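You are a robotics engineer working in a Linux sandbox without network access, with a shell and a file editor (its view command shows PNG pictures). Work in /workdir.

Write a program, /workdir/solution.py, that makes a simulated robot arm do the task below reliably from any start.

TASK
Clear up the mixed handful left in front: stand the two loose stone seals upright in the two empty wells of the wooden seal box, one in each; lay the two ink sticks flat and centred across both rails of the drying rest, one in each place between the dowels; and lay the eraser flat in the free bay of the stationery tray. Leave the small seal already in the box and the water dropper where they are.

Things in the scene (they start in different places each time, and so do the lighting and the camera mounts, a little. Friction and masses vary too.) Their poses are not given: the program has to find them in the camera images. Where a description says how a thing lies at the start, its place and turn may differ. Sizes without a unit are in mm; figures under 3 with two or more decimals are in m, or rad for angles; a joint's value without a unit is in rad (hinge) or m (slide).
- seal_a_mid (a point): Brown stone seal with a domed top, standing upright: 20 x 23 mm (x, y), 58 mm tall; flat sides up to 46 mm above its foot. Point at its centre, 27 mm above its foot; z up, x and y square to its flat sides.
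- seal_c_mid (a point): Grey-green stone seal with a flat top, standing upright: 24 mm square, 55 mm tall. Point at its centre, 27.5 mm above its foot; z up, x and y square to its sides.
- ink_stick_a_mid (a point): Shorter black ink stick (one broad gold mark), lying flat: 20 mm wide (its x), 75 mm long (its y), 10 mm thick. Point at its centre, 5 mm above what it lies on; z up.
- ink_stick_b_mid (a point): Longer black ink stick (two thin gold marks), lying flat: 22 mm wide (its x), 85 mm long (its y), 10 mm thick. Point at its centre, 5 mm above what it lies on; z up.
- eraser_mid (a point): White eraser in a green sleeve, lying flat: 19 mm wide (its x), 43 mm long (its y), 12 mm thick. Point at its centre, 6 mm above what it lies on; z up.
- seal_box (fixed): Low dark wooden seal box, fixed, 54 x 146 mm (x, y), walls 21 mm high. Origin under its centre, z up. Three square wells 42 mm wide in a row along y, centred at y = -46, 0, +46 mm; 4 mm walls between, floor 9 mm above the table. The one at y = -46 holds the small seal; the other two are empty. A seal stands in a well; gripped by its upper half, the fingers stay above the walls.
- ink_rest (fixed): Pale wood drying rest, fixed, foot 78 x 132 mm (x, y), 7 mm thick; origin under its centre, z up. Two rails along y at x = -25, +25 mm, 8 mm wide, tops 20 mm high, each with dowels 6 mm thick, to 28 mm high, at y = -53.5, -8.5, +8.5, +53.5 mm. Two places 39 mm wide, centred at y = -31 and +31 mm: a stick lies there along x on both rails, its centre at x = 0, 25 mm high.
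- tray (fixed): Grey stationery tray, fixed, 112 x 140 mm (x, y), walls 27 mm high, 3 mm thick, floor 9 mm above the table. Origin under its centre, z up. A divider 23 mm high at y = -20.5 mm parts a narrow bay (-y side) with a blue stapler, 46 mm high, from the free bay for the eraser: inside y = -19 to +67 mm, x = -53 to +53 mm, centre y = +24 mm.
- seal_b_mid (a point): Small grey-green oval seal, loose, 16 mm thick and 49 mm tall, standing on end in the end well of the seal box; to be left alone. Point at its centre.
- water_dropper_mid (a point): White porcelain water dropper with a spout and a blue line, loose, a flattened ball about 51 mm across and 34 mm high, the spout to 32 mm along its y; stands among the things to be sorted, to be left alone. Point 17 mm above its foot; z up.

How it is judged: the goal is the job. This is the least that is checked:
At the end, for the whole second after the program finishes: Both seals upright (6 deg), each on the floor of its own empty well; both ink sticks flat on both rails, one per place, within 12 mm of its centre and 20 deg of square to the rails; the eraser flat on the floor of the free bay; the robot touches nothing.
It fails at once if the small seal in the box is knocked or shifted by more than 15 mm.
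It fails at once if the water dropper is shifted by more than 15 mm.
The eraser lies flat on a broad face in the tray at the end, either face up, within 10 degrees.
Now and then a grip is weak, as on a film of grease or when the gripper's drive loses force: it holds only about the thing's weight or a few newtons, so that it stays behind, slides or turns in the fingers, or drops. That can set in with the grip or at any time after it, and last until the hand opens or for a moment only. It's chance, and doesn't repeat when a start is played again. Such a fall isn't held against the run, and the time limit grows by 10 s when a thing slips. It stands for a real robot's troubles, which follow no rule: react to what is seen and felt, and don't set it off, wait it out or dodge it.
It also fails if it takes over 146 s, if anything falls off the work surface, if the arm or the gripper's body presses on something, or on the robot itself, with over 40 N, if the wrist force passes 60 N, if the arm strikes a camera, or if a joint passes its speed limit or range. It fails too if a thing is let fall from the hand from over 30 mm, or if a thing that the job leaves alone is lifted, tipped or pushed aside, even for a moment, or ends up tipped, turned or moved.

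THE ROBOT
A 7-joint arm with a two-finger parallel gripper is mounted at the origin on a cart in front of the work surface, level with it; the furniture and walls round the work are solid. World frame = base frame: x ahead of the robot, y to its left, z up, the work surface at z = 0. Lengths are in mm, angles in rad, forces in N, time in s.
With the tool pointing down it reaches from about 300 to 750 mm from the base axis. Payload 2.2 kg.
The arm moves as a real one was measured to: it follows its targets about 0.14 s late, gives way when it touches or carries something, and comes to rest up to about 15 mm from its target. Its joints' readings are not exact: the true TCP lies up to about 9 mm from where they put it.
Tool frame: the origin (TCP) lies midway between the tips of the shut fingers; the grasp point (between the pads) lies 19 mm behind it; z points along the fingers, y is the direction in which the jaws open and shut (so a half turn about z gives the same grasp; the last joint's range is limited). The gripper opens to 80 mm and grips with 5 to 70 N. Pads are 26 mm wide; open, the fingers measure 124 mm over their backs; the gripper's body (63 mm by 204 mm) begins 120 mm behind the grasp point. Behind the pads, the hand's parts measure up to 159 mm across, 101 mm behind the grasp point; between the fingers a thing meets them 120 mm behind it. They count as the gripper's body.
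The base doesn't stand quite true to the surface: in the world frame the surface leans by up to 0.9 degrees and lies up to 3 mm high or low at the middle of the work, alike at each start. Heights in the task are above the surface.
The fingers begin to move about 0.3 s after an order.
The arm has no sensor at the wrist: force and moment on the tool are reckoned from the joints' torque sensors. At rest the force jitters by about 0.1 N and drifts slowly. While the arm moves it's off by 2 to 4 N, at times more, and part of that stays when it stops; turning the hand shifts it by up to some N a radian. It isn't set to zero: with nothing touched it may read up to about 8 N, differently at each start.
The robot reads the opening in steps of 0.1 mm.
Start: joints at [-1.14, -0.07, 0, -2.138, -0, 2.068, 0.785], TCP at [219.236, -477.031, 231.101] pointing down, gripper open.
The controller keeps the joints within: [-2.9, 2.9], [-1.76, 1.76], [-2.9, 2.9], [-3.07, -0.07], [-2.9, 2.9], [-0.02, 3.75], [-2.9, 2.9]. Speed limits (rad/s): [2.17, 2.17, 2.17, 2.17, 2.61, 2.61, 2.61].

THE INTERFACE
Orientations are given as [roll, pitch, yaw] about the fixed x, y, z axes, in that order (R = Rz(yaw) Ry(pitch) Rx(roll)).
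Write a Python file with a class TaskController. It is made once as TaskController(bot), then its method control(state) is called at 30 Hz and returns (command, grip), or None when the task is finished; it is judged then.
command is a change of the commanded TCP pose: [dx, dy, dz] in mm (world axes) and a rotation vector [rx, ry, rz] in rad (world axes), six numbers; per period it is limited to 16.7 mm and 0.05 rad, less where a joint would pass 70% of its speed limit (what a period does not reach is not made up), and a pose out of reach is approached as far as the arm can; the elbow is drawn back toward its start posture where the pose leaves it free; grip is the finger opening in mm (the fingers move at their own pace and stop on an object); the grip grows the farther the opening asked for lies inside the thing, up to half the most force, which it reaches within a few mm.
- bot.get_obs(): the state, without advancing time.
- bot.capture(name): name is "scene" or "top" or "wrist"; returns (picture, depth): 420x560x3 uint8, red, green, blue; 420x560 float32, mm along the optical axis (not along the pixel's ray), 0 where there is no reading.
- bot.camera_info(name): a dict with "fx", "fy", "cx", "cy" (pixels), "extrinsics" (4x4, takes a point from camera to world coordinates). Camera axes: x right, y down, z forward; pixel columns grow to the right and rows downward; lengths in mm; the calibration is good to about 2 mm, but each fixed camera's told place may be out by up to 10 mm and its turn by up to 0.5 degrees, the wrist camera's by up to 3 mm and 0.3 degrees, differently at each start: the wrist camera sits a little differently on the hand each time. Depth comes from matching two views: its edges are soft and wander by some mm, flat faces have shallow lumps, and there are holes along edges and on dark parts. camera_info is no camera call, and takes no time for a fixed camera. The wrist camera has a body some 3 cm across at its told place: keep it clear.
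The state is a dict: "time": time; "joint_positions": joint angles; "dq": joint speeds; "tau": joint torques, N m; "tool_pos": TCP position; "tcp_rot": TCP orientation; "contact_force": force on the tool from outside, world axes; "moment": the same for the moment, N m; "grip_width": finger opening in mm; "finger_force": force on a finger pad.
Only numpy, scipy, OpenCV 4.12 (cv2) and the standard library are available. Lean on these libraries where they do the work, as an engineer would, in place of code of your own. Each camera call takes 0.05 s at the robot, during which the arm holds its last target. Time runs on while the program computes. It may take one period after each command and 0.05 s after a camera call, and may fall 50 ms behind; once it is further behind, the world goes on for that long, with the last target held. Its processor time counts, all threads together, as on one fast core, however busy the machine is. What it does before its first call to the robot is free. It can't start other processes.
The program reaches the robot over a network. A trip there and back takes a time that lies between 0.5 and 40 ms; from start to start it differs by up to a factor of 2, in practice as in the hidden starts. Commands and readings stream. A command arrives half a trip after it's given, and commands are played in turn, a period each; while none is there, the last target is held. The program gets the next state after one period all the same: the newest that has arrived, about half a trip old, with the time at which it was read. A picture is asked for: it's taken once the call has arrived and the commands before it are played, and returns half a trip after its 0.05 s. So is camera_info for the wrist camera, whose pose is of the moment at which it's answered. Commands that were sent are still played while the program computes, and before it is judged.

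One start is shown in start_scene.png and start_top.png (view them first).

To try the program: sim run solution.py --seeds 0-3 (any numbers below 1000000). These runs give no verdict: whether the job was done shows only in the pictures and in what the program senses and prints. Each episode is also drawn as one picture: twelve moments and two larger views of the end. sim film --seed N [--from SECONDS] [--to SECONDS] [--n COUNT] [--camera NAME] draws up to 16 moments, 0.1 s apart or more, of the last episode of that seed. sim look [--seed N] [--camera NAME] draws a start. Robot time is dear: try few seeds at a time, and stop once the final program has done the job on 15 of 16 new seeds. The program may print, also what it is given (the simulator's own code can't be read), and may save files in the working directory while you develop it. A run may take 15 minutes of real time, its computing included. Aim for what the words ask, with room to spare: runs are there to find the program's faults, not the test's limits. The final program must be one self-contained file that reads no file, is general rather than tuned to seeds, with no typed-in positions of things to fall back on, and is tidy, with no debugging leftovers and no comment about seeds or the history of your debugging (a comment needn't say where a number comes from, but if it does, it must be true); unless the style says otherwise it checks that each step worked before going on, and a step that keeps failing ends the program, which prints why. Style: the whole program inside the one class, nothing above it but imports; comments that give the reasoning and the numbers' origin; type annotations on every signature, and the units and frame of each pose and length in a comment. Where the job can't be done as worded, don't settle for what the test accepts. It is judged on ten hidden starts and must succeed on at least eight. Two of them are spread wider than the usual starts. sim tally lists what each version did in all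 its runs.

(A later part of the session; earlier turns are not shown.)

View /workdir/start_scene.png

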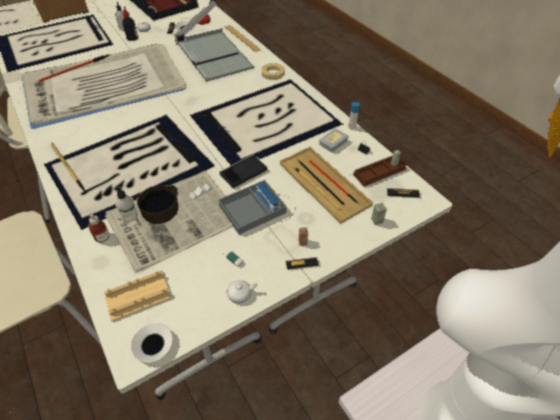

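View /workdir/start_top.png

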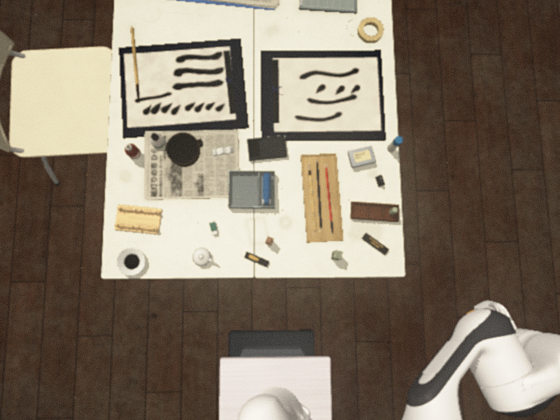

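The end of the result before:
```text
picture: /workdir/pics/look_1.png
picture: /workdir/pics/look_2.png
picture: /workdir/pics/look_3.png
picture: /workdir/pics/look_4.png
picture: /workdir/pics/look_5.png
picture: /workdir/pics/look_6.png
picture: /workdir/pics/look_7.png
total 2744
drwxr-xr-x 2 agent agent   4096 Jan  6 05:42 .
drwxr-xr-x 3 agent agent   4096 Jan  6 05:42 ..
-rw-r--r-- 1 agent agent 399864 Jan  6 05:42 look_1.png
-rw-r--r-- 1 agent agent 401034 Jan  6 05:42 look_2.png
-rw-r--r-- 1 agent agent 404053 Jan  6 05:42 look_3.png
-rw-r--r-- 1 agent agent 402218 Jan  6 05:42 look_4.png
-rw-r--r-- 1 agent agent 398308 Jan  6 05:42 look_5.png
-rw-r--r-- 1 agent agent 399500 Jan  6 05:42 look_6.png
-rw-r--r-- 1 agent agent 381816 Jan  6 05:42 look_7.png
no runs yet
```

```bash
cd /workdir; python3 -c "
import cv2,numpy as np
ims=[cv2.resize(cv2.imread(f'pics/look_{i}.png')[110:310,80:440],None,fx=2.4,fy=2.4,interpolation=cv2.INTER_CUBIC) for i in range(1,7)]
cv2.imwrite('m.png',np.vstack([np.hstack(ims[i:i+2]) for i in (0,2,4)]))"
```

View /workdir/m.png

View /workdir/pics/look_7.png

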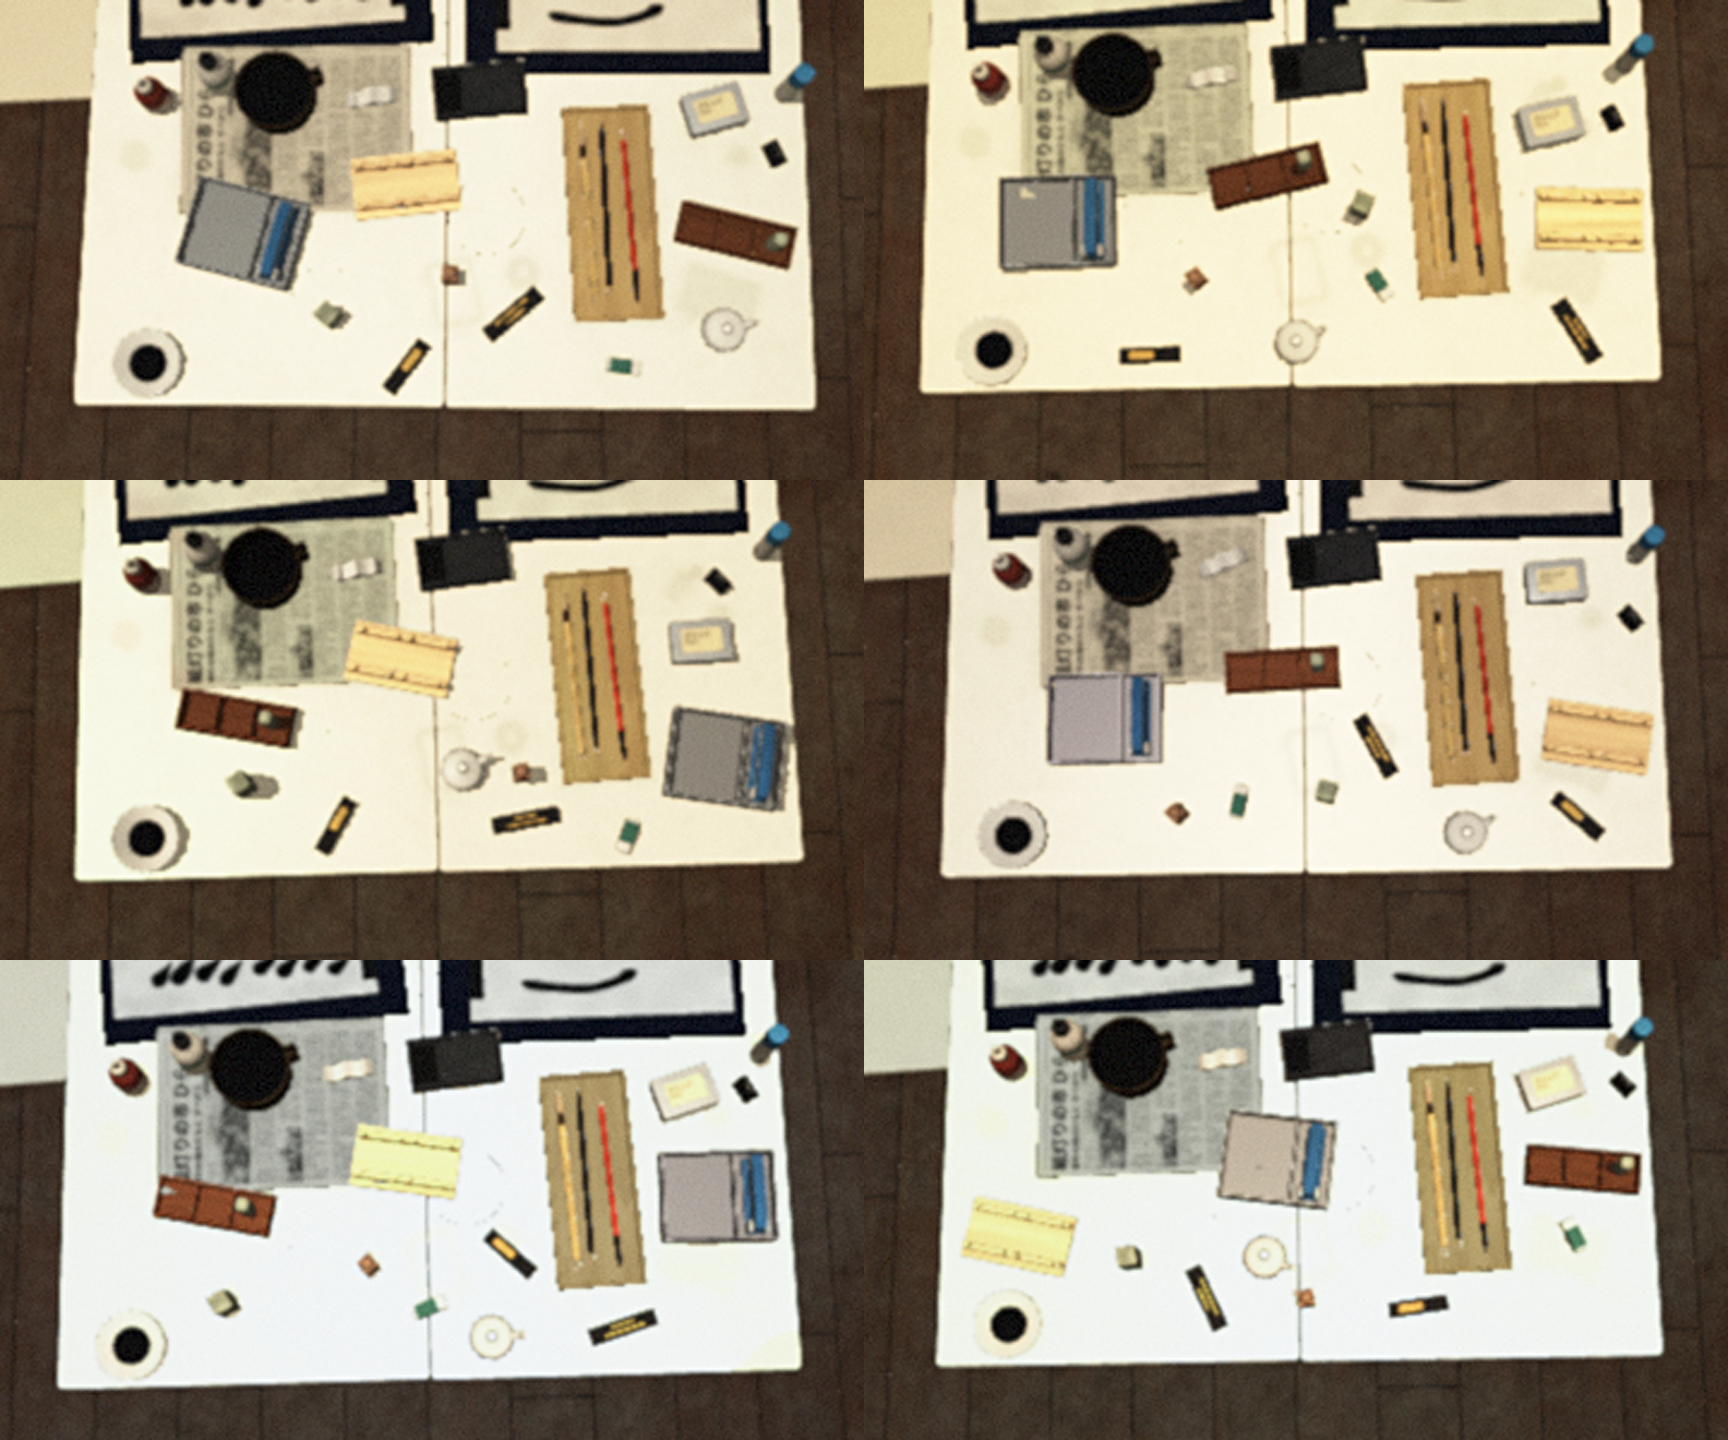

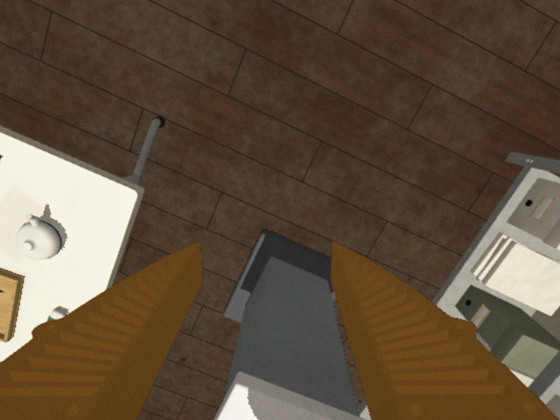

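```bash
mkdir -p /workdir/dev/data; cd /workdir; cat > dev/probe.py <<'E'
import numpy as np, pickle, time
from scipy.spatial.transform import Rotation as Rot
class TaskController:
    def __init__(s,bot):
        s.bot=bot; s.g=s.run(); s.log=[]; s.caps=[]; s.grip=80
    def control(s,st):
        s.st=st
        try: c=next(s.g)
        except StopIteration:
            pickle.dump((s.caps,s.log),open(f'dev/data/p_{int(time.time()*10)%10**8}.pkl','wb')); return None
        s.log.append((dict(st),s.p.copy(),s.R.as_matrix(),s.grip))
        return c,s.grip
    def cap(s,n):
        im,d=s.bot.capture(n); s.caps.append((n,im,d,s.bot.camera_info(n),s.bot.get_obs()))
    def move(s,p,R,v=350):
        p=np.array(p,float);p0=s.p.copy();R0=s.R;rv=(R*R0.inv()).as_rotvec()
        T=max(np.linalg.norm(p-p0)/v*1.5,np.linalg.norm(rv)/0.8*1.5,0.4);n=int(T*30)
        for i in range(1,n+1):
            u=i/n;u=u*u*(3-2*u);q=p0+u*(p-p0);Q=Rot.from_rotvec(rv*u)*R0
            c=np.r_[q-s.p,(Q*s.R.inv()).as_rotvec()];s.p=q;s.R=Q;yield c
    def wait(s,t):
        for i in range(int(t*30)): yield np.zeros(6)
    def run(s):
        st=s.st; print(st)
        s.p=np.array(st['tool_pos'],float);s.R=Rot.from_euler('xyz',st['tcp_rot'])
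        for n in('top','scene','wrist'): s.cap(n); print(n,s.caps[-1][3])
        D=lambda y:Rot.from_euler('xyz',[np.pi,0,y])
        for p,y in [((430,-270,200),0),((450,0,200),0),((430,270,200),0),((430,100,110),0),((430,-100,110),0),((430,-100,110),-1.0)]:
            yield from s.move(p,D(y)); yield from s.wait(0.8); s.cap('wrist')
            print(p,np.round(s.st['tool_pos']-s.p,1),np.round((Rot.from_euler('xyz',s.st['tcp_rot'])*s.R.inv()).as_rotvec(),3),np.round(s.st['contact_force'],1),np.round(s.st['joint_positions'],2))
        s.cap('top')
        s.grip=40; yield from s.wait(1.2); s.cap('wrist')
        s.grip=0; yield from s.wait(1.2); s.cap('wrist')
E
sim run dev/probe.py --seeds 0-1; ls dev/data
```

```text
seed 0: ran (17.54 s)
  peaks (forces smoothed over 0.04 s; joint_speed as a share of its limit): {'wrist_N': 2.19, 'joint_speed': 0.3}
  printed:
    {'time': 0.0, 'joint_positions': array([-1.14000474e+00, -7.06566468e-02,  9.45541161e-06, -2.13823443e+00,
           -1.66295665e-07,  2.06785385e+00,  7.85009224e-01]), 'dq': array([-0.00262319, -0.00060951, -0.00212055,  0.00041391,  0.00127362,
            0.00379306,  0.00024643]), 'tau': array([ -0.65012479, -28.55196659,  -0.64201889,  23.46193446,
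             0.27122519,   2.61328461,   0.03524034]), 'tool_pos': array([ 219.2281095 , -477.00734227,  231.27381953]), 'tcp_rot': array([ 3.14159184e+00, -2.76065929e-04, -1.14000445e+00]), 'contact_force': array([ 1.58864783,  0.99788654, -1.54033831]), 'moment': array([ 0.15369272, -0.19796428,  0.03014261]), 'finger_force': 0.0, 'grip_width': 80.497}
    top {'fx': 460.42488385882683, 'fy': 460.42488385882683, 'cx': 272.9065001667363, 'cy': 216.8153489782248, 'extrinsics': array([[-1.57233618e-04, -9.90827676e-01,  1.35131385e-01,
             3.83992560e+02],
           [-9.99970563e-01, -8.80849013e-04, -7.62220093e-03,
             4.82088375e+01],
           [ 7.67131798e-03, -1.35128606e-01, -9.90798370e-01,
             1.35968192e+03],
           [ 0.00000000e+00,  0.00000000e+00,  0.00000000e+00,
             1.00000000e+00]])}
    scene {'fx': 437.26143824001207, 'fy': 437.26143824001207, 'cx': 277.257896389413, 'cy': 204.67672409187105, 'extrinsics': array([[-5.81927336e-01, -6.24081130e-01,  5.21424317e-01,
            -5.89996558e+00],
           [-8.13203743e-01,  4.52670421e-01, -3.65772008e-01,
             3.78603427e+02],
           [-7.76195717e-03, -6.36876936e-01, -7.70926404e-01,
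             8.38983891e+02],
           [ 0.00000000e+00,  0.00000000e+00,  0.00000000e+00,
             1.00000000e+00]])}
    wrist {'fx': 324.14056488875923, 'fy': 324.14056488875923, 'cx': 283.86004142997166, 'cy': 211.1852394043574, 'extrinsics': array([[-9.08478236e-01, -4.00761092e-01, -1.18565769e-01,
             2.43673941e+02],
           [-4.17932156e-01,  8.71210428e-01,  2.57536605e-01,
            -5.59152859e+02],
           [ 8.50831115e-05,  2.83518848e-01, -9.58966660e-01,
             4.15858429e+02],
           [ 0.00000000e+00,  0.00000000e+00,  0.00000000e+00,
             1.00000000e+00]])}
    (430, -270, 200) [-4.9  1.1  0.2] [-0.006  0.01  -0.011] [-6.4 -2.8 -3. ] [-0.72 -0.1   0.16 -2.25  0.01  2.15  0.23]
    (450, 0, 200) [ 2.6  0.2 -2.3] [0.01  0.015 0.013] [-9.7 -3.6 -1.5] [-0.3  -0.25  0.28 -2.41  0.09  2.15  0.7 ]
    (430, 270, 200) [-3.9 -2.4 -1.6] [0.012 0.004 0.009] [-8.3 -0.6 -2.8] [ 0.18 -0.11  0.37 -2.26  0.06  2.16  1.29]
    (430, 100, 110) [ 1.8  1.4 -5.2] [ 0.007  0.018 -0.017] [-8.5 -2.1 -1.1] [ 0.15 -0.11  0.08 -2.54  0.03  2.42  1.  ]
    (430, -100, 110) [-1.3  5.  -6.1] [ 0.009  0.011 -0.008] [-7.3 -2.1 -1.8] [-0.06 -0.12 -0.16 -2.56 -0.02  2.42  0.59]
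    (430, -100, 110) [-2.1 -0.2 -5.4] [-0.005  0.013  0.022] [ 0.3  1.7 -2. ] [-0.19 -0.12 -0.03 -2.56 -0.02  2.42  1.55]
seed 1: ran (17.35 s)
  peaks (forces smoothed over 0.04 s; joint_speed as a share of its limit): {'wrist_N': 2.18, 'joint_speed': 0.3}
  printed:
    {'time': 0.0, 'joint_positions': array([-1.13999881e+00, -7.06512204e-02,  1.19798549e-06, -2.13824033e+00,
            1.50632734e-06,  2.06786951e+00,  7.84997521e-01]), 'dq': array([-0.0022429 ,  0.0003563 ,  0.00284113,  0.00266371,  0.00160007,
            0.00181903,  0.00099149]), 'tau': array([  1.15770511, -28.09591146,   1.17748815,  22.41777729,
             0.66122429,   2.20852702,  -0.06236114]), 'tool_pos': array([ 219.22818347, -477.00934103,  231.26960988]), 'tcp_rot': array([-3.14159141e+00, -2.80407309e-04, -1.13999586e+00]), 'contact_force': array([-0.41927989, -2.4168539 , -0.43673879]), 'moment': array([-0.02445388,  0.0086131 , -0.06132111]), 'finger_force': 0.0, 'grip_width': 80.497}
    top {'fx': 460.42488385882683, 'fy': 460.42488385882683, 'cx': 272.9065001667363, 'cy': 216.8153489782248, 'extrinsics': array([[-1.89693231e-02, -9.93629947e-01,  1.11084171e-01,
             3.78725087e+02],
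           [-9.99789921e-01,  1.79885569e-02, -9.82470523e-03,
             3.89833996e+01],
           [ 7.76387740e-03, -1.11247203e-01, -9.93762437e-01,
             1.35214276e+03],
           [ 0.00000000e+00,  0.00000000e+00,  0.00000000e+00,
             1.00000000e+00]])}
    scene {'fx': 437.26143824001207, 'fy': 437.26143824001207, 'cx': 277.257896389413, 'cy': 204.67672409187105, 'extrinsics': array([[-5.34702745e-01, -6.48207201e-01,  5.42144260e-01,
             1.19846540e+01],
           [-8.45023903e-01,  4.06160949e-01, -3.47804381e-01,
             3.98148799e+02],
           [ 5.25147743e-03, -6.44096815e-01, -7.64925953e-01,
             8.37479553e+02],
           [ 0.00000000e+00,  0.00000000e+00,  0.00000000e+00,
             1.00000000e+00]])}
    wrist {'fx': 324.14056488875923, 'fy': 324.14056488875923, 'cx': 283.86004142997166, 'cy': 211.1852394043574, 'extrinsics': array([[-9.08478263e-01, -4.00761004e-01, -1.18565856e-01,
             2.43675994e+02],
           [-4.17932097e-01,  8.71210420e-01,  2.57536727e-01,
            -5.59152068e+02],
           [ 8.51319623e-05,  2.83518996e-01, -9.58966617e-01,
             4.15857381e+02],
           [ 0.00000000e+00,  0.00000000e+00,  0.00000000e+00,
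             1.00000000e+00]])}
    (430, -270, 200) [-4.9  1.2  0.2] [-0.006  0.01  -0.011] [ 1.1  6.  -1.1] [-0.72 -0.1   0.16 -2.25  0.01  2.15  0.23]
    (450, 0, 200) [ 2.6  0.2 -2.2] [0.01  0.015 0.013] [2.8 5.3 1.3] [-0.3  -0.25  0.28 -2.41  0.09  2.15  0.7 ]
    (430, 270, 200) [-3.9 -2.4 -1.6] [0.012 0.004 0.009] [ 2.8  4.5 -0.5] [ 0.18 -0.11  0.37 -2.26  0.06  2.16  1.29]
    (430, 100, 110) [ 1.8  1.4 -5.2] [ 0.007  0.018 -0.017] [1.2 5.1 0.6] [ 0.15 -0.11  0.08 -2.54  0.03  2.42  1.  ]
    (430, -100, 110) [-1.3  4.9 -6.1] [ 0.009  0.011 -0.008] [ 3.4  4.6 -0.6] [-0.06 -0.12 -0.16 -2.56 -0.02  2.42  0.59]
    (430, -100, 110) [-2.1 -0.2 -5.4] [-0.005  0.013  0.022] [0.3 0.5 0.7] [-0.19 -0.12 -0.03 -2.56 -0.02  2.42  1.55]
seed 0 drawn, picture: /workdir/pics/film_2_0.png
seed 1 drawn, picture: /workdir/pics/film_2_1.png
2 run
p_92142116.pkl
p_92142117.pkl
```

```bash
cd /workdir; cat > dev/v.py <<'E'
import pickle,sys,cv2,numpy as np
from scipy.spatial.transform import Rotation as Rot
caps,log=pickle.load(open(sys.argv[1],'rb'))
np.set_printoptions(precision=3,suppress=True)
def cloud(d,ci):
    v,u=np.mgrid[:420,:560];P=np.dstack([(u-ci['cx'])/ci['fx']*d,(v-ci['cy'])/ci['fy']*d,d]);E=ci['extrinsics'];return P@E[:3,:3].T+E[:3,3]
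rows=[]
for n,im,d,ci,st in caps:
    W=cloud(d,ci);h=cv2.applyColorMap(np.clip((W[...,2]+15)*3,0,255).astype(np.uint8),cv2.COLORMAP_TURBO);h[d==0]=0
    rows.append(np.hstack([im[...,::-1],h]))
    if n=='wrist':
        R=Rot.from_euler('xyz',st['tcp_rot']).as_matrix();E=ci['extrinsics']
        print(R.T@(E[:3,3]-st['tool_pos']),Rot.from_matrix(R.T@E[:3,:3]).as_euler('xyz'),st['grip_width'],d[d>0].min())
print(R.T@E[:3,:3])
cv2.imwrite('m.png',np.vstack([np.hstack([rows[a],rows[b]]) for a,b in ((0,1),(3,4),(5,6))]))
cv2.imwrite('m2.png',np.vstack([np.hstack([rows[a],rows[b]]) for a,b in ((7,8),(10,11))]))
E
python3 dev/v.py dev/data/p_92142116.pkl
```

View /workdir/m.png

View /workdir/m2.png

View /workdir/pics/film_2_0.png

```text
[  84.898   12.094 -184.553] [-0.288  0.     1.57 ] 80.497 80.50941
[  84.893   12.093 -184.564] [-0.288  0.     1.57 ] 79.992 80.83592
[  84.898   12.086 -184.56 ] [-0.288  0.     1.57 ] 79.992 79.994095
[  84.899   12.09  -184.56 ] [-0.288  0.     1.57 ] 79.992 80.47407
[  84.903   12.118 -184.564] [-0.288  0.     1.57 ] 79.992 80.098175
[  84.898   12.081 -184.556] [-0.288  0.     1.57 ] 79.992 80.63924
[  84.897   12.085 -184.561] [-0.288  0.     1.57 ] 79.992 80.7883
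[  84.898   12.09  -184.56 ] [-0.288  0.     1.57 ] 39.996 80.44981
[  84.894   12.085 -184.56 ] [-0.288  0.     1.57 ] 0.505 80.42817
[[ 0.    -0.959 -0.284]
 [ 1.     0.     0.   ]
 [-0.    -0.284  0.959]]
```

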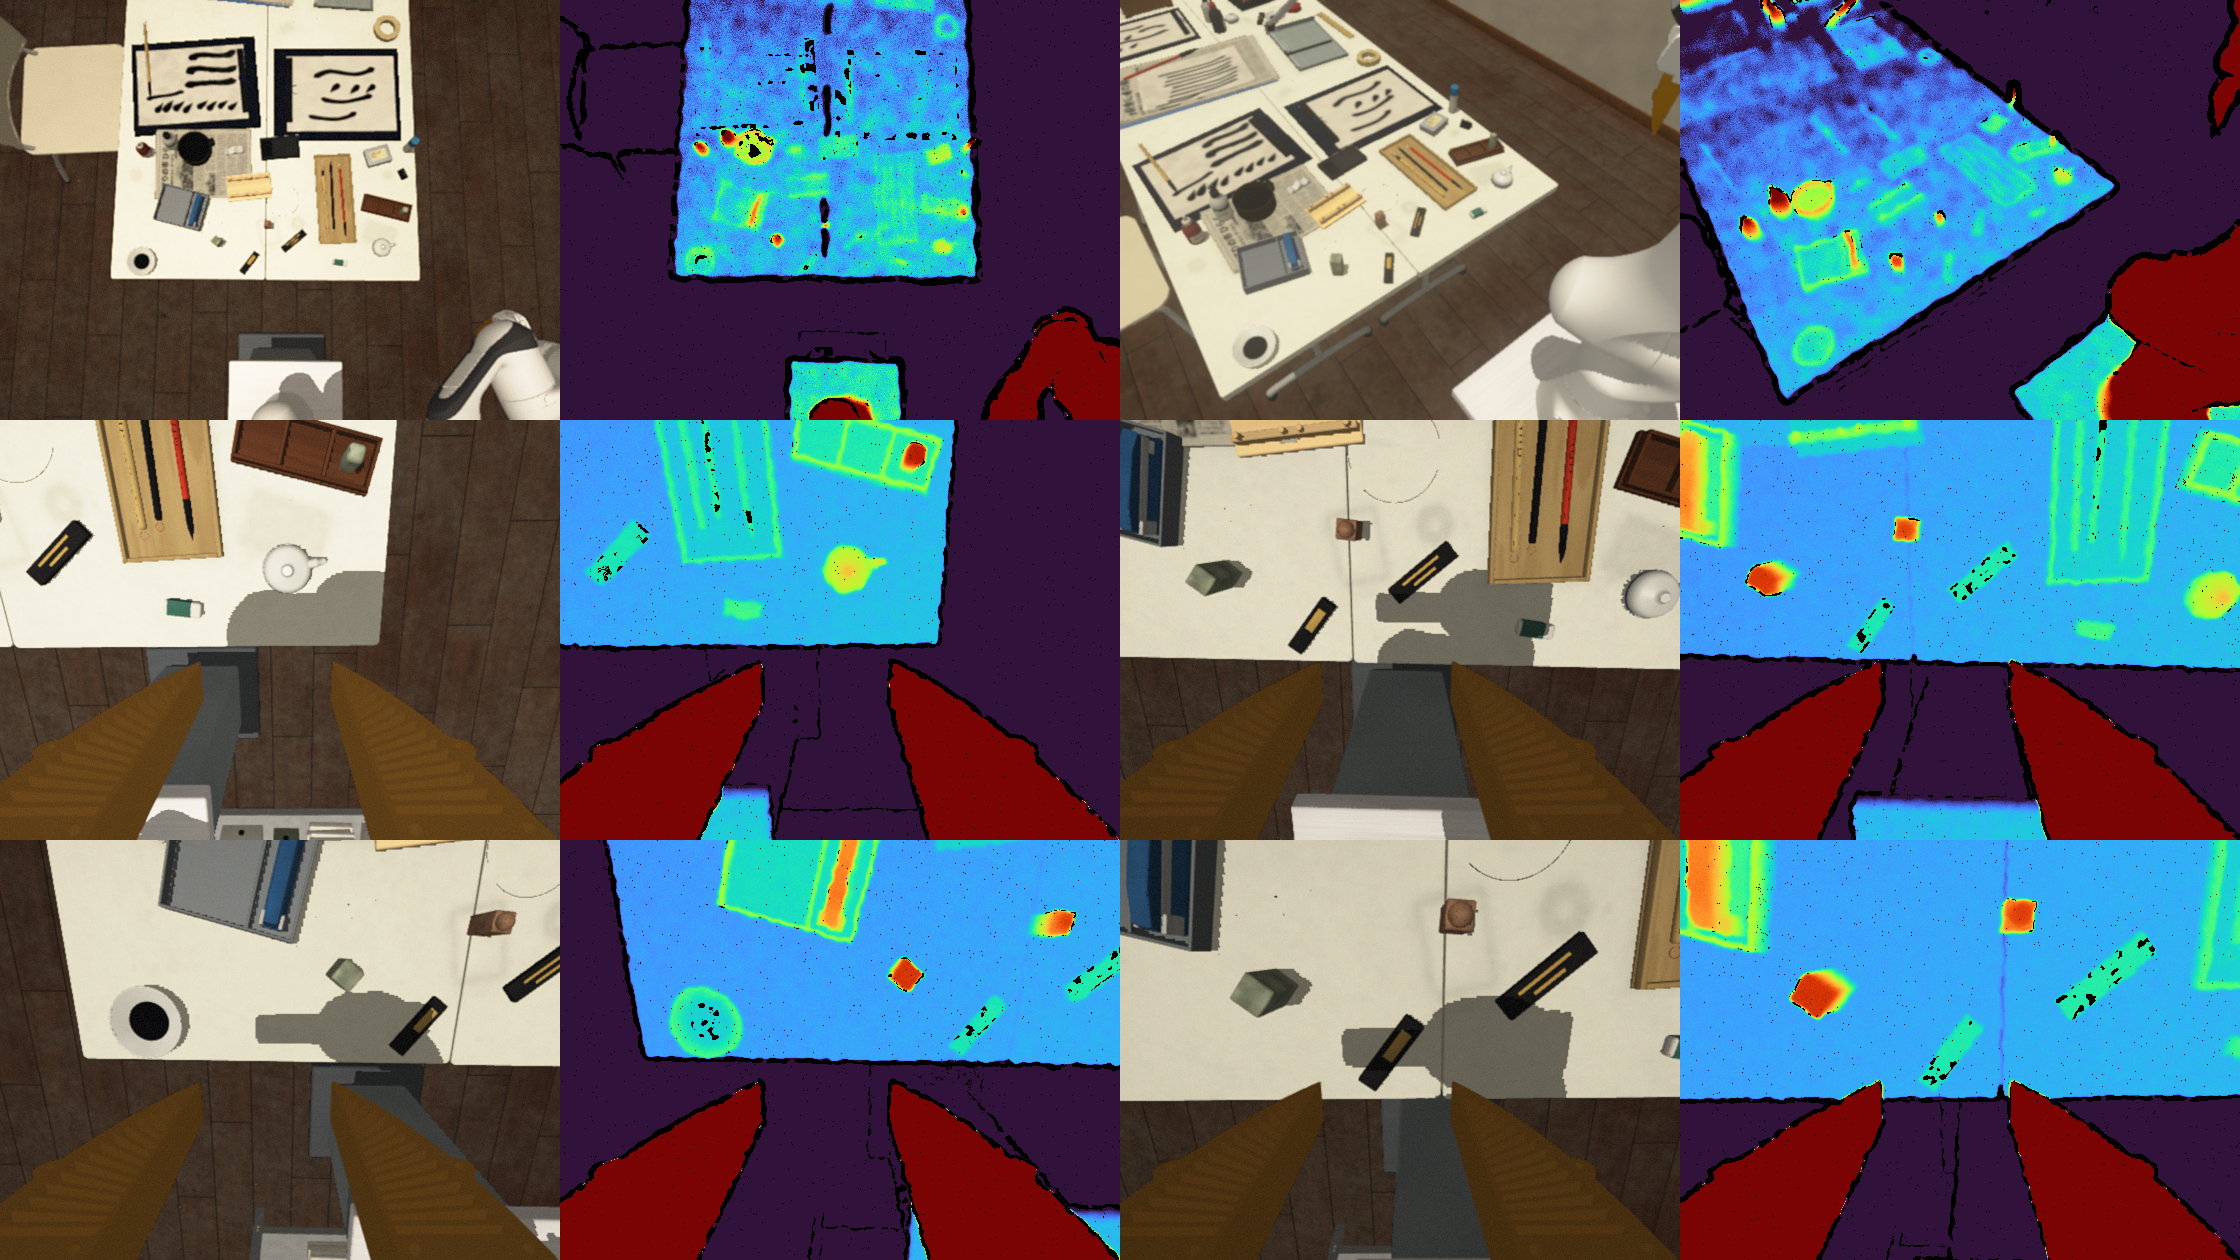

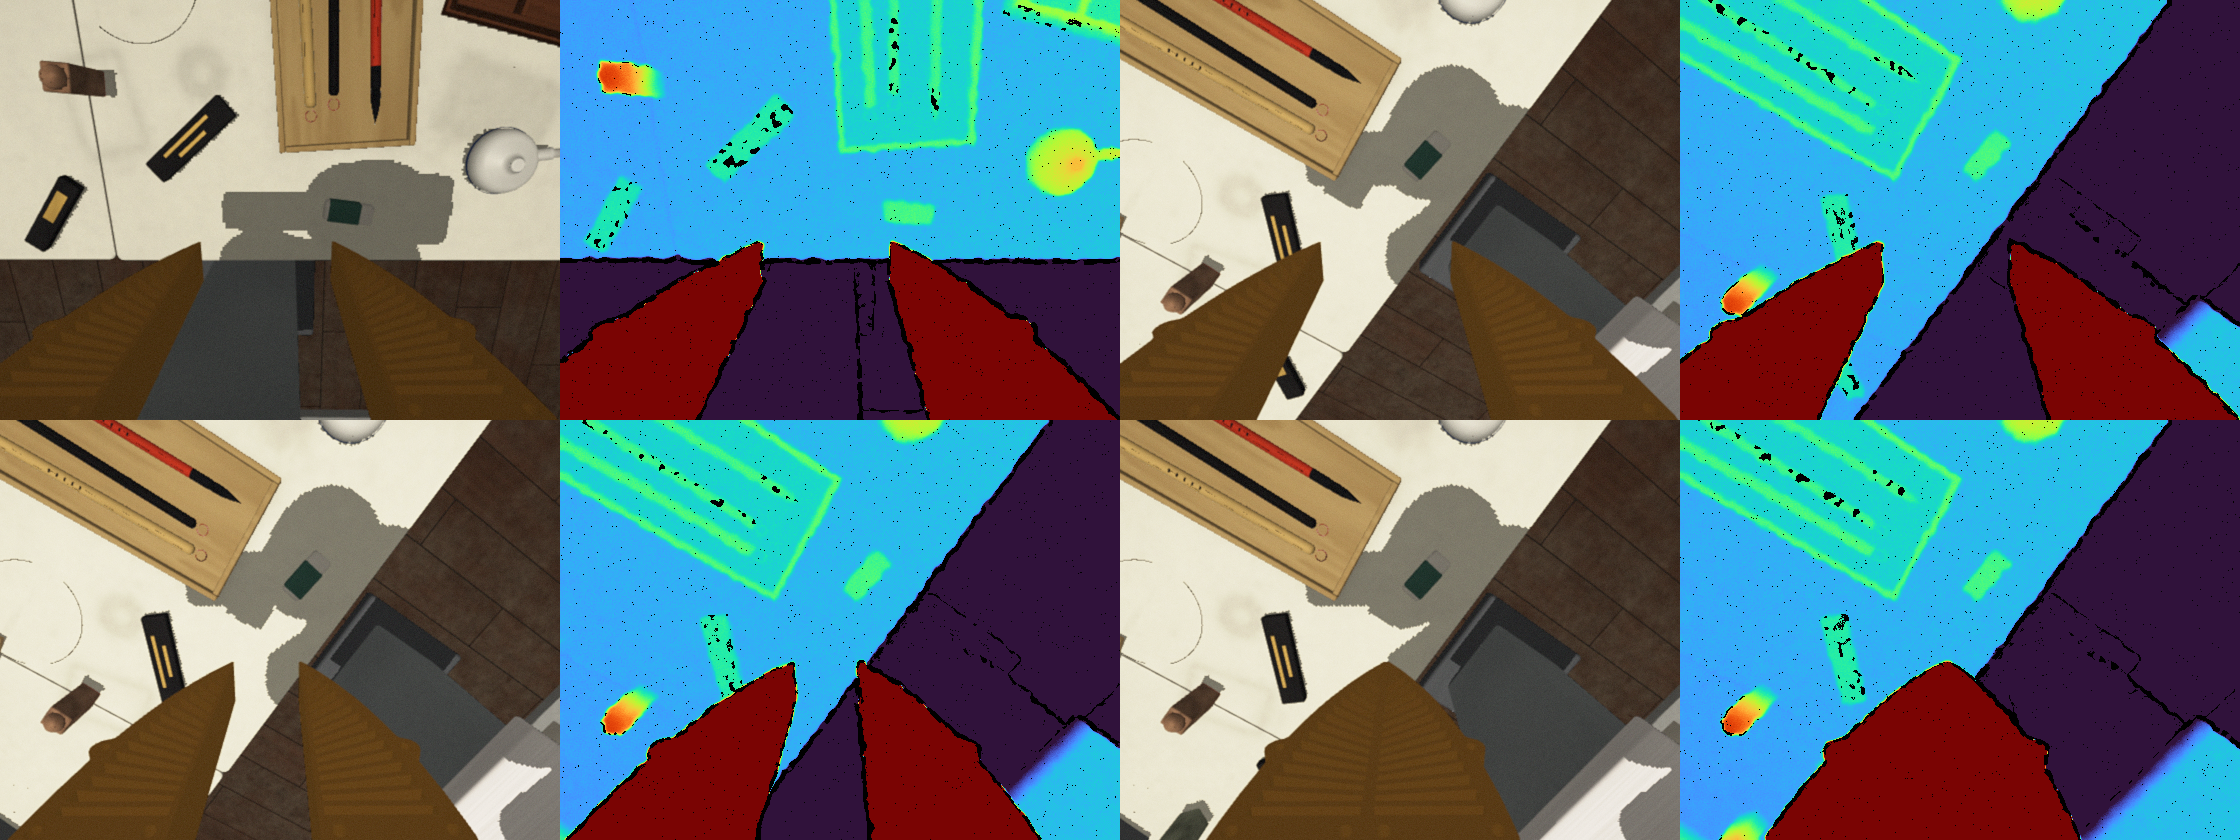

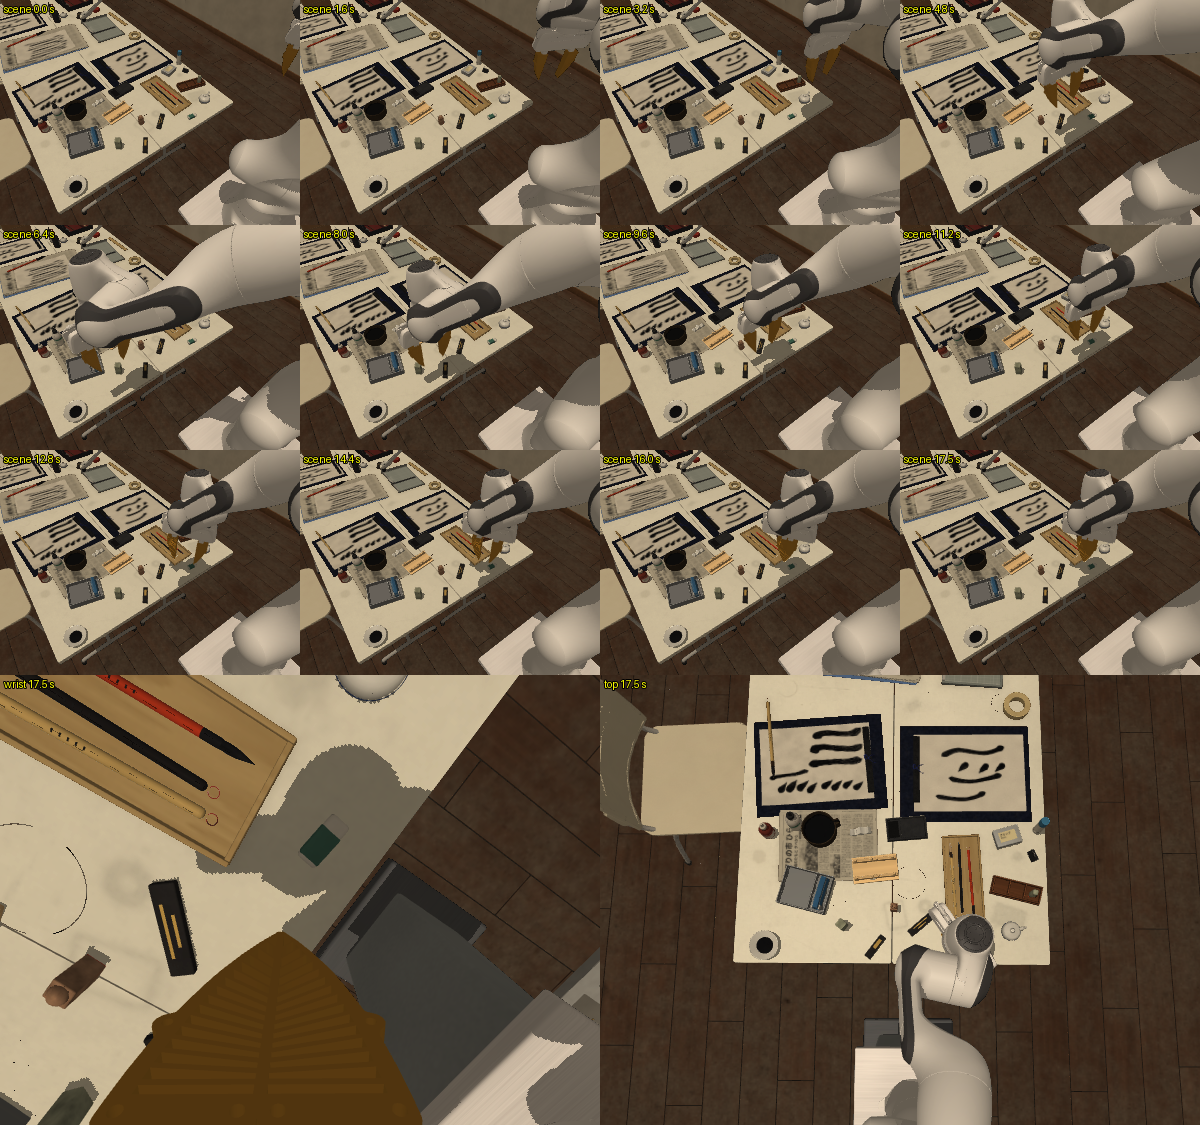

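```bash
cd /workdir; cat > dev/v2.py <<'E'
import pickle,sys,cv2,numpy as np,glob
from scipy.spatial.transform import Rotation as Rot
np.set_printoptions(precision=2,suppress=True,linewidth=200)
def cloud(d,ci):
    v,u=np.mgrid[:420,:560];P=np.dstack([(u-ci['cx'])/ci['fx']*d,(v-ci['cy'])/ci['fy']*d,d]);E=ci['extrinsics'];return P@E[:3,:3].T+E[:3,3]
for f in sorted(glob.glob('dev/data/p_*')):
  caps,log=pickle.load(open(f,'rb'))
  for n,im,d,ci,st in caps:
    W=cloud(d,ci)[d>0];W=W[(W[:,0]>350)&(W[:,0]<800)];m=abs(W[:,2])<12
    if m.sum()<500: continue
    A=np.c_[W[:,0]-500,W[:,1],np.ones(len(W))]
    for t in (6,4,3,2,2):
        c=np.linalg.lstsq(A[m],W[m,2],rcond=None)[0];r=W[:,2]-A@c;m=abs(r)<t*(1 if n=='wrist' else 2.5)
    print(n,st['tool_pos'],c*[1000,1000,1],r[m].std(),np.percentile(W[m,0],0.5),np.percentile(W[m,1],[.5,99.5]), 'maxh',np.percentile(r,99.97))
  # finger shape
  n,im,d,ci,st=caps[8];R=Rot.from_euler('xyz',st['tcp_rot']).as_matrix();T=(cloud(d,ci)[d>0]-st['tool_pos'])@R
  T=T[T[:,2]<30]
  for z in (2,0,-2,-5,-10,-15,-20,-30,-40,-60,-80):
      s=T[abs(T[:,2]-z)<1]
      for q in (s[s[:,1]>0],s[s[:,1]<0]):
        if len(q)>3: print(z,len(q),np.percentile(q[:,0],[2,50,98]),np.percentile(q[:,1],[2,98]),end=' | ')
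      print()
for st,p,R,g in log[200:330:2]:
    print(round(st['time'],3),p,st['tool_pos']-p,(Rot.from_euler('xyz',st['tcp_rot'])*Rot.from_matrix(R).inv()).as_rotvec()*100,st['contact_force'])
for st,p,R,g in log[-74::2]: print(round(st['time'],3),g,st['grip_width'],st['finger_force'])
E
python3 dev/v2.py
```

```text
top [ 219.23 -477.01  231.28] [-2.66 -6.85  8.06] 2.6687473145894725 400.1683181720299 [-370.54  494.1 ] maxh 77.93616669125427
scene [ 219.23 -477.01  231.27] [-6.22 -1.05  4.78] 2.430275075651915 375.3975454040572 [-370.64  497.78] maxh 80.77586256757583
wrist [ 219.23 -477.01  231.28] [-11.68 -11.46   0.89] 0.8156741703528962 376.6227557764735 [-393.96  -79.27] maxh 58.28277044006894
wrist [ 425.2  -268.73  200.21] [ -9.8  -10.21   2.88] 0.8067951028032609 382.5745099760614 [-393.27   55.24] maxh 314.9029655767728
wrist [452.51   0.83 197.84] [-5.26 -7.51  4.09] 0.8136973458128649 386.43288982520426 [-331.84  330.46] maxh 315.06209472552473
wrist [426.09 267.74 198.51] [-3.5  -4.38  4.2 ] 0.8095312392448657 389.9800595266496 [-60.96 500.92] maxh 316.64311410045747
wrist [431.72 101.73 104.79] [-4.71 -5.91  4.66] 0.73522396596335 387.08814864941576 [-151.37  349.15] maxh 221.54734761403031
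wrist [428.65 -95.34 103.95] [-6.56 -7.99  4.3 ] 0.7380197353836678 384.11204054067497 [-349.6   151.88] maxh 219.77439118640874
wrist [ 427.87 -100.17  104.56] [  0.69 -10.42   4.55] 0.7658941459802624 384.1435232130876 [-318.12  166.47] maxh 220.37507485173094
top [ 427.87 -100.17  104.56] [-5.79 -5.63  8.41] 2.6844335045773677 400.17554860881614 [-371.09  494.98] maxh 491.47821235194476
wrist [ 427.87 -100.15  104.56] [  4.08 -12.08   4.44] 0.8171357598088195 384.07379773071176 [-318.2   223.16] maxh 220.5081379892612
wrist [ 427.88 -100.14  104.57] [  3.6  -11.5    4.49] 0.7949500193028011 384.4443788672764 [-317.66  237.71] maxh 220.18334795556225
2 7 [-19.32   0.79   7.77] [42.02 43.55] | 2 9 [-37.79  -8.14   8.1 ] [-52.03 -40.34] | 
0 7 [-41.42  -5.61   7.74] [41.96 56.62] | 0 30 [-67.4    0.96   8.76] [-163.39  -39.87] | 
-2 12 [-24.98   3.83   9.05] [41.27 72.45] | -2 17 [-20.13  -0.9    9.7 ] [-71.48 -39.84] | 
-5 15 [-29.     4.18   9.83] [ 40.84 105.48] | -5 36 [-32.77   2.39  10.27] [-98.15 -39.12] | 
-10 40 [-18.97   9.04  10.74] [40.83 54.24] | -10 56 [-13.14   5.53  10.55] [-50.66 -38.49] | 
-15 68 [-23.13   8.37  10.41] [40.19 56.03] | -15 73 [-20.92   6.58  10.25] [-59.53 -38.38] | 
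-20 72 [-27.96   6.73  10.4 ] [40.24 73.74] | -20 71 [-20.81   4.66  10.19] [-57.52 -38.15] | 
-30 99 [-25.33   8.24  11.26] [40.72 60.8 ] | -30 98 [-27.97   5.27  10.6 ] [-72.78 -38.02] | 
-40 120 [-13.54   8.77  11.34] [40.56 88.24] | -40 150 [-18.91   8.02  11.14] [-106.79  -38.5 ] | 
-60 244 [-12.83   9.65  11.75] [41.14 77.88] | -60 273 [-14.44   8.37  10.85] [-68.13 -38.04] | 
-80 465 [-17.45   9.99  11.78] [41.   78.87] | -80 487 [-13.07   9.21  11.21] [-78.78 -38.09] | 
top [ 219.22 -477.01  231.27] [-2.55 -0.65 -8.38] 2.693516823911716 385.9609225565768 [-359.93  508.55] maxh 76.45729400442538
scene [ 219.23 -477.01  231.28] [ 2.44 -2.86  0.24] 2.4656267575379998 386.9585732028703 [-361.37  501.  ] maxh 76.49892205712095
wrist [ 219.22 -477.01  231.27] [-14.51 -12.41   1.34] 0.8181005161812182 377.8875332832563 [-393.36 -110.3 ] maxh 36.23069368110968
wrist [ 425.18 -268.74  200.22] [ -8.22 -13.26   3.62] 0.8087603961474913 383.3817765983075 [-390.43   45.01] maxh 314.19000336288116
wrist [452.52   0.79 197.84] [ -5.73 -10.75   5.63] 0.8101140100971688 387.34962451491134 [-328.86  330.3 ] maxh 314.285270576891
wrist [426.1  267.73 198.51] [-3.5  -7.47  6.53] 0.8119018635148776 390.913963184969 [-58.47 501.75] maxh 316.12189025149615
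wrist [431.74 101.69 104.81] [-5.32 -8.88  5.98] 0.7342694234722249 388.09367189174185 [-151.91  348.73] maxh 221.28737433433264
wrist [428.65 -95.3  103.95] [ -6.97 -11.05   5.02] 0.7339313326059778 385.485909519644 [-347.94  151.41] maxh 219.5333010270227
wrist [ 427.87 -100.16  104.56] [  0.66 -12.77   5.21] 0.8093785186424236 386.7194090380659 [-316.08  167.28] maxh 220.0371364914022
top [ 427.87 -100.16  104.56] [-5.9  -0.67 -8.12] 2.696213501098656 388.2472075660614 [-361.65  509.95] maxh 496.38712848138164
wrist [ 427.87 -100.15  104.56] [  5.82 -15.44   5.03] 0.9053032252433826 386.65774232719446 [-315.34  211.28] maxh 220.19668895168675
wrist [ 427.88 -100.14  104.57] [  6.34 -15.01   5.1 ] 0.8931406765469737 386.8759956413918 [-314.91  241.25] maxh 220.00148922464538
2 7 [-42.92   5.29   6.94] [39.75 47.64] | 2 9 [-8.33  5.31  9.45] [-77.42 -43.42] | 
0 6 [-108.74  -19.56    9.73] [ 39.83 187.69] | 0 16 [-16.84   2.11   9.32] [-59.47 -42.68] | 
-2 9 [-29.19  -1.9    9.3 ] [39.09 68.34] | -2 25 [-23.38   1.14   9.99] [-64.74 -42.02] | 
-5 13 [-59.49  -6.66  10.36] [ 38.69 136.84] | -5 33 [-19.61   0.41  11.12] [-74.77 -41.54] | 
-10 32 [-53.2    9.07  10.98] [ 37.98 111.93] | -10 64 [-17.96   7.17  11.25] [-64.49 -41.24] | 
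-15 41 [-17.5    8.79  10.96] [37.61 78.93] | -15 80 [-13.44   7.48  11.49] [-61.36 -40.92] | 
-20 57 [-28.64   8.69  11.4 ] [37.59 79.13] | -20 84 [-20.41   7.08  11.6 ] [-57.75 -40.42] | 
-30 89 [-42.1    8.56  11.37] [37.49 95.56] | -30 97 [-19.15   6.16  11.31] [-64.34 -40.97] | 
-40 128 [-12.88   9.32  11.58] [37.57 64.56] | -40 172 [-18.12   8.43  11.43] [-79.09 -40.91] | 
-60 218 [-15.65  10.2   11.81] [37.86 91.21] | -60 249 [-16.75   9.17  11.64] [-77.46 -41.04] | 
-80 431 [-16.14  10.73  12.14] [37.88 77.82] | -80 488 [-12.02  10.24  12.1 ] [-78.18 -40.93] | 
7.042 [430. 270. 200.] [-3.69 -2.77 -1.94] [1.13 0.44 0.81] [ 4.05  5.12 -0.54]
7.108 [430. 270. 200.] [-3.79 -2.53 -1.75] [1.15 0.41 0.84] [ 3.2   4.68 -0.4 ]
7.175 [430.   269.14 199.54] [-3.86 -1.51 -1.15] [1.16 0.39 0.86] [ 2.78  4.49 -0.47]
7.325 [430.   262.7  196.13] [-3.94  5.09  2.37] [1.19 0.4  0.87] [ 2.35  4.31 -0.17]
7.392 [430.   250.94 189.91] [-3.76 16.49  8.51] [1.2  0.42 0.84] [ 2.04  4.26 -0.18]
7.458 [430.   235.05 181.5 ] [-2.94 30.37 16.42] [1.15 0.52 0.51] [ 0.65  6.28 -0.48]
7.525 [430.   216.21 171.52] [-1.67 43.66 24.01] [ 0.99  0.71 -0.29] [0.86 5.88 1.76]
7.592 [430.   195.6  160.61] [ 0.46 54.65 29.27] [ 0.92  0.87 -0.84] [3.8  6.77 0.16]
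7.658 [430.   174.4  149.39] [ 2.77 62.   31.5 ] [ 0.94  1.07 -1.07] [ 2.57  5.88 -0.48]
7.725 [430.   153.79 138.48] [ 4.68 65.13 30.92] [ 0.97  1.31 -1.17] [3.94 5.26 0.89]
7.792 [430.   134.95 128.5 ] [ 5.95 63.82 28.17] [ 0.97  1.54 -1.25] [ 3.67  6.06 -1.28]
7.858 [430.   119.06 120.09] [ 6.57 58.06 23.87] [ 0.95  1.71 -1.36] [ 3.05  3.12 -0.71]
7.925 [430.   107.3  113.87] [ 6.48 48.24 18.38] [ 0.93  1.8  -1.5 ] [ 2.18  3.66 -1.  ]
7.992 [430.   100.86 110.46] [ 5.72 34.9  11.76] [ 0.91  1.85 -1.67] [ 3.33  3.69 -0.19]
8.058 [430. 100. 110.] [ 4.5  19.43  4.32] [ 0.9   1.87 -1.83] [ 2.32  4.88 -1.57]
8.125 [430. 100. 110.] [ 3.1   8.03 -1.17] [ 0.9   1.92 -1.98] [ 3.13  2.96 -1.33]
8.192 [430. 100. 110.] [ 1.93  2.27 -4.19] [ 0.9   1.99 -2.06] [ 3.1   3.52 -1.01]
8.258 [430. 100. 110.] [ 1.34  0.97 -5.28] [ 0.88  2.   -2.04] [ 1.39  4.98 -1.21]
8.325 [430. 100. 110.] [ 1.44  1.08 -5.31] [ 0.85  1.94 -1.95] [ 2.15  4.93 -0.29]
8.392 [430. 100. 110.] [ 1.68  1.12 -5.24] [ 0.84  1.85 -1.91] [ 1.67  4.69 -0.32]
8.458 [430. 100. 110.] [ 1.8   1.08 -5.22] [ 0.83  1.82 -1.89] [ 1.43  4.83 -0.6 ]
8.525 [430. 100. 110.] [ 1.84  1.04 -5.21] [ 0.81  1.8  -1.86] [ 1.49  4.95 -0.38]
8.592 [430. 100. 110.] [ 1.87  1.01 -5.2 ] [ 0.79  1.79 -1.84] [ 1.46  4.83 -0.26]
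8.658 [430. 100. 110.] [ 1.87  1.   -5.21] [ 0.77  1.78 -1.81] [ 1.32  4.9  -0.3 ]
8.725 [430. 100. 110.] [ 1.86  1.08 -5.2 ] [ 0.76  1.78 -1.77] [ 1.3   4.92 -0.44]
8.792 [430. 100. 110.] [ 1.83  1.23 -5.2 ] [ 0.75  1.78 -1.72] [ 1.4   5.51 -0.2 ]
8.858 [430.    99.07 110.  ] [ 1.79  2.35 -5.2 ] [ 0.74  1.77 -1.66] [1.17 5.05 0.58]
9.008 [430.    92.05 110.  ] [ 1.69  9.79 -5.2 ] [ 0.73  1.77 -1.54] [ 1.33  5.14 -0.45]
9.075 [430.   79.2 110. ] [ 1.79 22.21 -5.2 ] [ 0.69  1.76 -1.56] [ 1.65  4.86 -0.64]
9.142 [430.    61.74 110.  ] [ 2.33 37.15 -5.21] [ 0.62  1.75 -1.54] [1.89 5.33 0.87]
9.208 [430.   40.9 110. ] [ 3.17 51.78 -5.48] [ 0.58  1.8  -1.37] [2.11 7.02 0.52]
9.275 [430.    17.91 110.  ] [ 4.07 63.77 -5.95] [ 0.57  1.92 -1.15] [ 1.28  8.04 -2.6 ]
9.342 [430.  -6. 110.] [ 5.09 71.29 -6.41] [ 0.55  2.01 -1.  ] [2.45 6.21 0.21]
9.408 [430.  -29.6 110. ] [ 6.13 73.62 -6.65] [ 0.54  2.04 -0.97] [ 3.22  6.31 -1.87]
9.475 [430.   -51.67 110.  ] [ 6.88 71.04 -6.6 ] [ 0.56  2.   -1.06] [ 2.75  5.32 -0.7 ]
9.542 [430.   -70.97 110.  ] [ 7.1  64.29 -6.33] [ 0.63  1.91 -1.22] [ 2.76  5.83 -0.41]
9.608 [430.   -86.28 110.  ] [ 6.39 54.16 -6.22] [ 0.73  1.73 -1.43] [2.58 3.53 1.03]
9.675 [430.   -96.36 110.  ] [ 4.54 41.27 -6.26] [ 0.85  1.55 -1.63] [ 3.34  4.42 -1.89]
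9.742 [ 430. -100.  110.] [ 2.13 25.84 -6.29] [ 0.98  1.38 -1.81] [ 2.12  2.64 -0.31]
9.808 [ 430. -100.  110.] [-0.17 11.83 -6.31] [ 1.11  1.23 -1.97] [ 1.73  2.86 -0.04]
9.875 [ 430. -100.  110.] [-1.77  3.63 -6.33] [ 1.2   1.15 -2.08] [ 0.58  3.16 -1.95]
9.942 [ 430. -100.  110.] [-2.41  0.67 -6.32] [ 1.21  1.13 -2.07] [ 1.1   3.32 -1.21]
10.008 [ 430. -100.  110.] [-2.36  0.8  -6.31] [ 1.2   1.12 -1.96] [ 2.12  3.76 -1.37]
10.075 [ 430. -100.  110.] [-2.08  1.98 -6.28] [ 1.16  1.12 -1.67] [ 3.06  3.71 -0.34]
10.142 [ 430. -100.  110.] [-1.76  3.33 -6.26] [ 1.12  1.13 -1.33] [3.41 3.72 0.5 ]
10.208 [ 430. -100.  110.] [-1.5   4.45 -6.23] [ 1.08  1.13 -1.05] [ 4.22  3.26 -1.18]
10.275 [ 430. -100.  110.] [-1.31  5.2  -6.21] [ 1.05  1.13 -0.86] [ 3.15  3.33 -0.94]
10.342 [ 430. -100.  110.] [-1.24  5.51 -6.18] [ 1.02  1.14 -0.77] [ 3.05  3.71 -0.69]
10.408 [ 430. -100.  110.] [-1.23  5.49 -6.15] [ 0.98  1.14 -0.76] [ 3.17  3.45 -0.52]
10.475 [ 430. -100.  110.] [-1.26  5.29 -6.13] [ 0.94  1.14 -0.78] [ 3.59  4.27 -0.24]
10.542 [ 430. -100.  110.] [-1.29  5.04 -6.1 ] [ 0.9   1.14 -0.82] [ 3.17  4.69 -0.56]
10.692 [ 430. -100.  110.] [-1.36  4.63 -6.04] [ 0.82  1.15 -0.5 ] [ 3.44  4.43 -0.97]
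10.758 [ 430. -100.  110.] [-1.37  4.54 -6.03] [0.8  1.15 0.58] [ 3.66  4.11 -0.93]
10.825 [ 430. -100.  110.] [-1.39  4.41 -6.01] [0.79 1.14 2.3 ] [ 4.07  4.59 -0.61]
10.892 [ 430. -100.  110.] [-1.45  4.1  -5.99] [0.77 1.13 4.58] [ 4.54  4.76 -0.45]
10.958 [ 430. -100.  110.] [-1.56  3.54 -5.97] [0.75 1.13 6.92] [ 3.31  4.54 -1.33]
11.025 [ 430. -100.  110.] [-1.67  2.96 -5.94] [0.72 1.12 8.85] [ 3.94  5.47 -1.23]
11.092 [ 430. -100.  110.] [-1.75  2.54 -5.91] [ 0.68  1.13 10.49] [ 2.47  5.1  -1.35]
11.158 [ 430. -100.  110.] [-1.79  2.32 -5.88] [ 0.63  1.13 11.9 ] [ 3.09  3.59 -0.22]
11.225 [ 430. -100.  110.] [-1.79  2.25 -5.84] [ 0.57  1.14 13.13] [ 1.62  1.82 -1.01]
11.292 [ 430. -100.  110.] [-1.77  2.23 -5.8 ] [ 0.51  1.14 14.18] [ 2.54  2.04 -1.76]
11.358 [ 430. -100.  110.] [-1.75  2.23 -5.77] [ 0.45  1.16 15.08] [ 4.15  3.59 -1.69]
11.425 [ 430. -100.  110.] [-1.74  2.19 -5.74] [ 0.38  1.17 15.81] [ 2.78  2.18 -0.67]
11.492 [ 430. -100.  110.] [-1.74  2.1  -5.7 ] [ 0.32  1.18 16.37] [ 3.81  2.36 -0.57]
11.558 [ 430. -100.  110.] [-1.76  1.98 -5.67] [ 0.25  1.19 16.78] [ 2.13  3.8  -0.8 ]
13.258 80 79.992 0.0
13.325 40 79.992 0.0
13.542 40 79.992 0.0
13.608 40 79.992 0.0
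13.675 40 79.992 0.0
13.742 40 79.992 0.0
13.808 40 79.58800000000001 0.0
13.875 40 75.245 0.0
13.942 40 69.185 0.0
14.008 40 62.62 0.0
14.075 40 55.954 0.0
14.142 40 49.389 0.0
14.208 40 43.026 0.0
14.275 40 40.703 0.0
14.342 40 40.198 0.0
14.408 40 39.996 0.0
14.475 40 39.996 0.0
14.542 40 39.996 0.0
14.608 40 39.996 0.0
14.675 0 39.996 0.0
14.825 0 39.996 0.0
14.892 0 39.996 0.0
14.958 0 39.996 0.0
15.025 0 39.996 0.0
15.092 0 39.592 0.0
15.158 0 35.249 0.0
15.225 0 29.189 0.0
15.292 0 22.624000000000002 0.0
15.358 0 15.958 0.0
15.425 0 9.393 0.0
15.492 0 3.0300000000000002 0.0
15.558 0 0.7070000000000001 0.0
15.625 0 0.505 0.0
15.692 0 0.505 0.0
15.758 0 0.505 0.0
15.825 0 0.505 0.0
15.892 0 0.505 0.0
```

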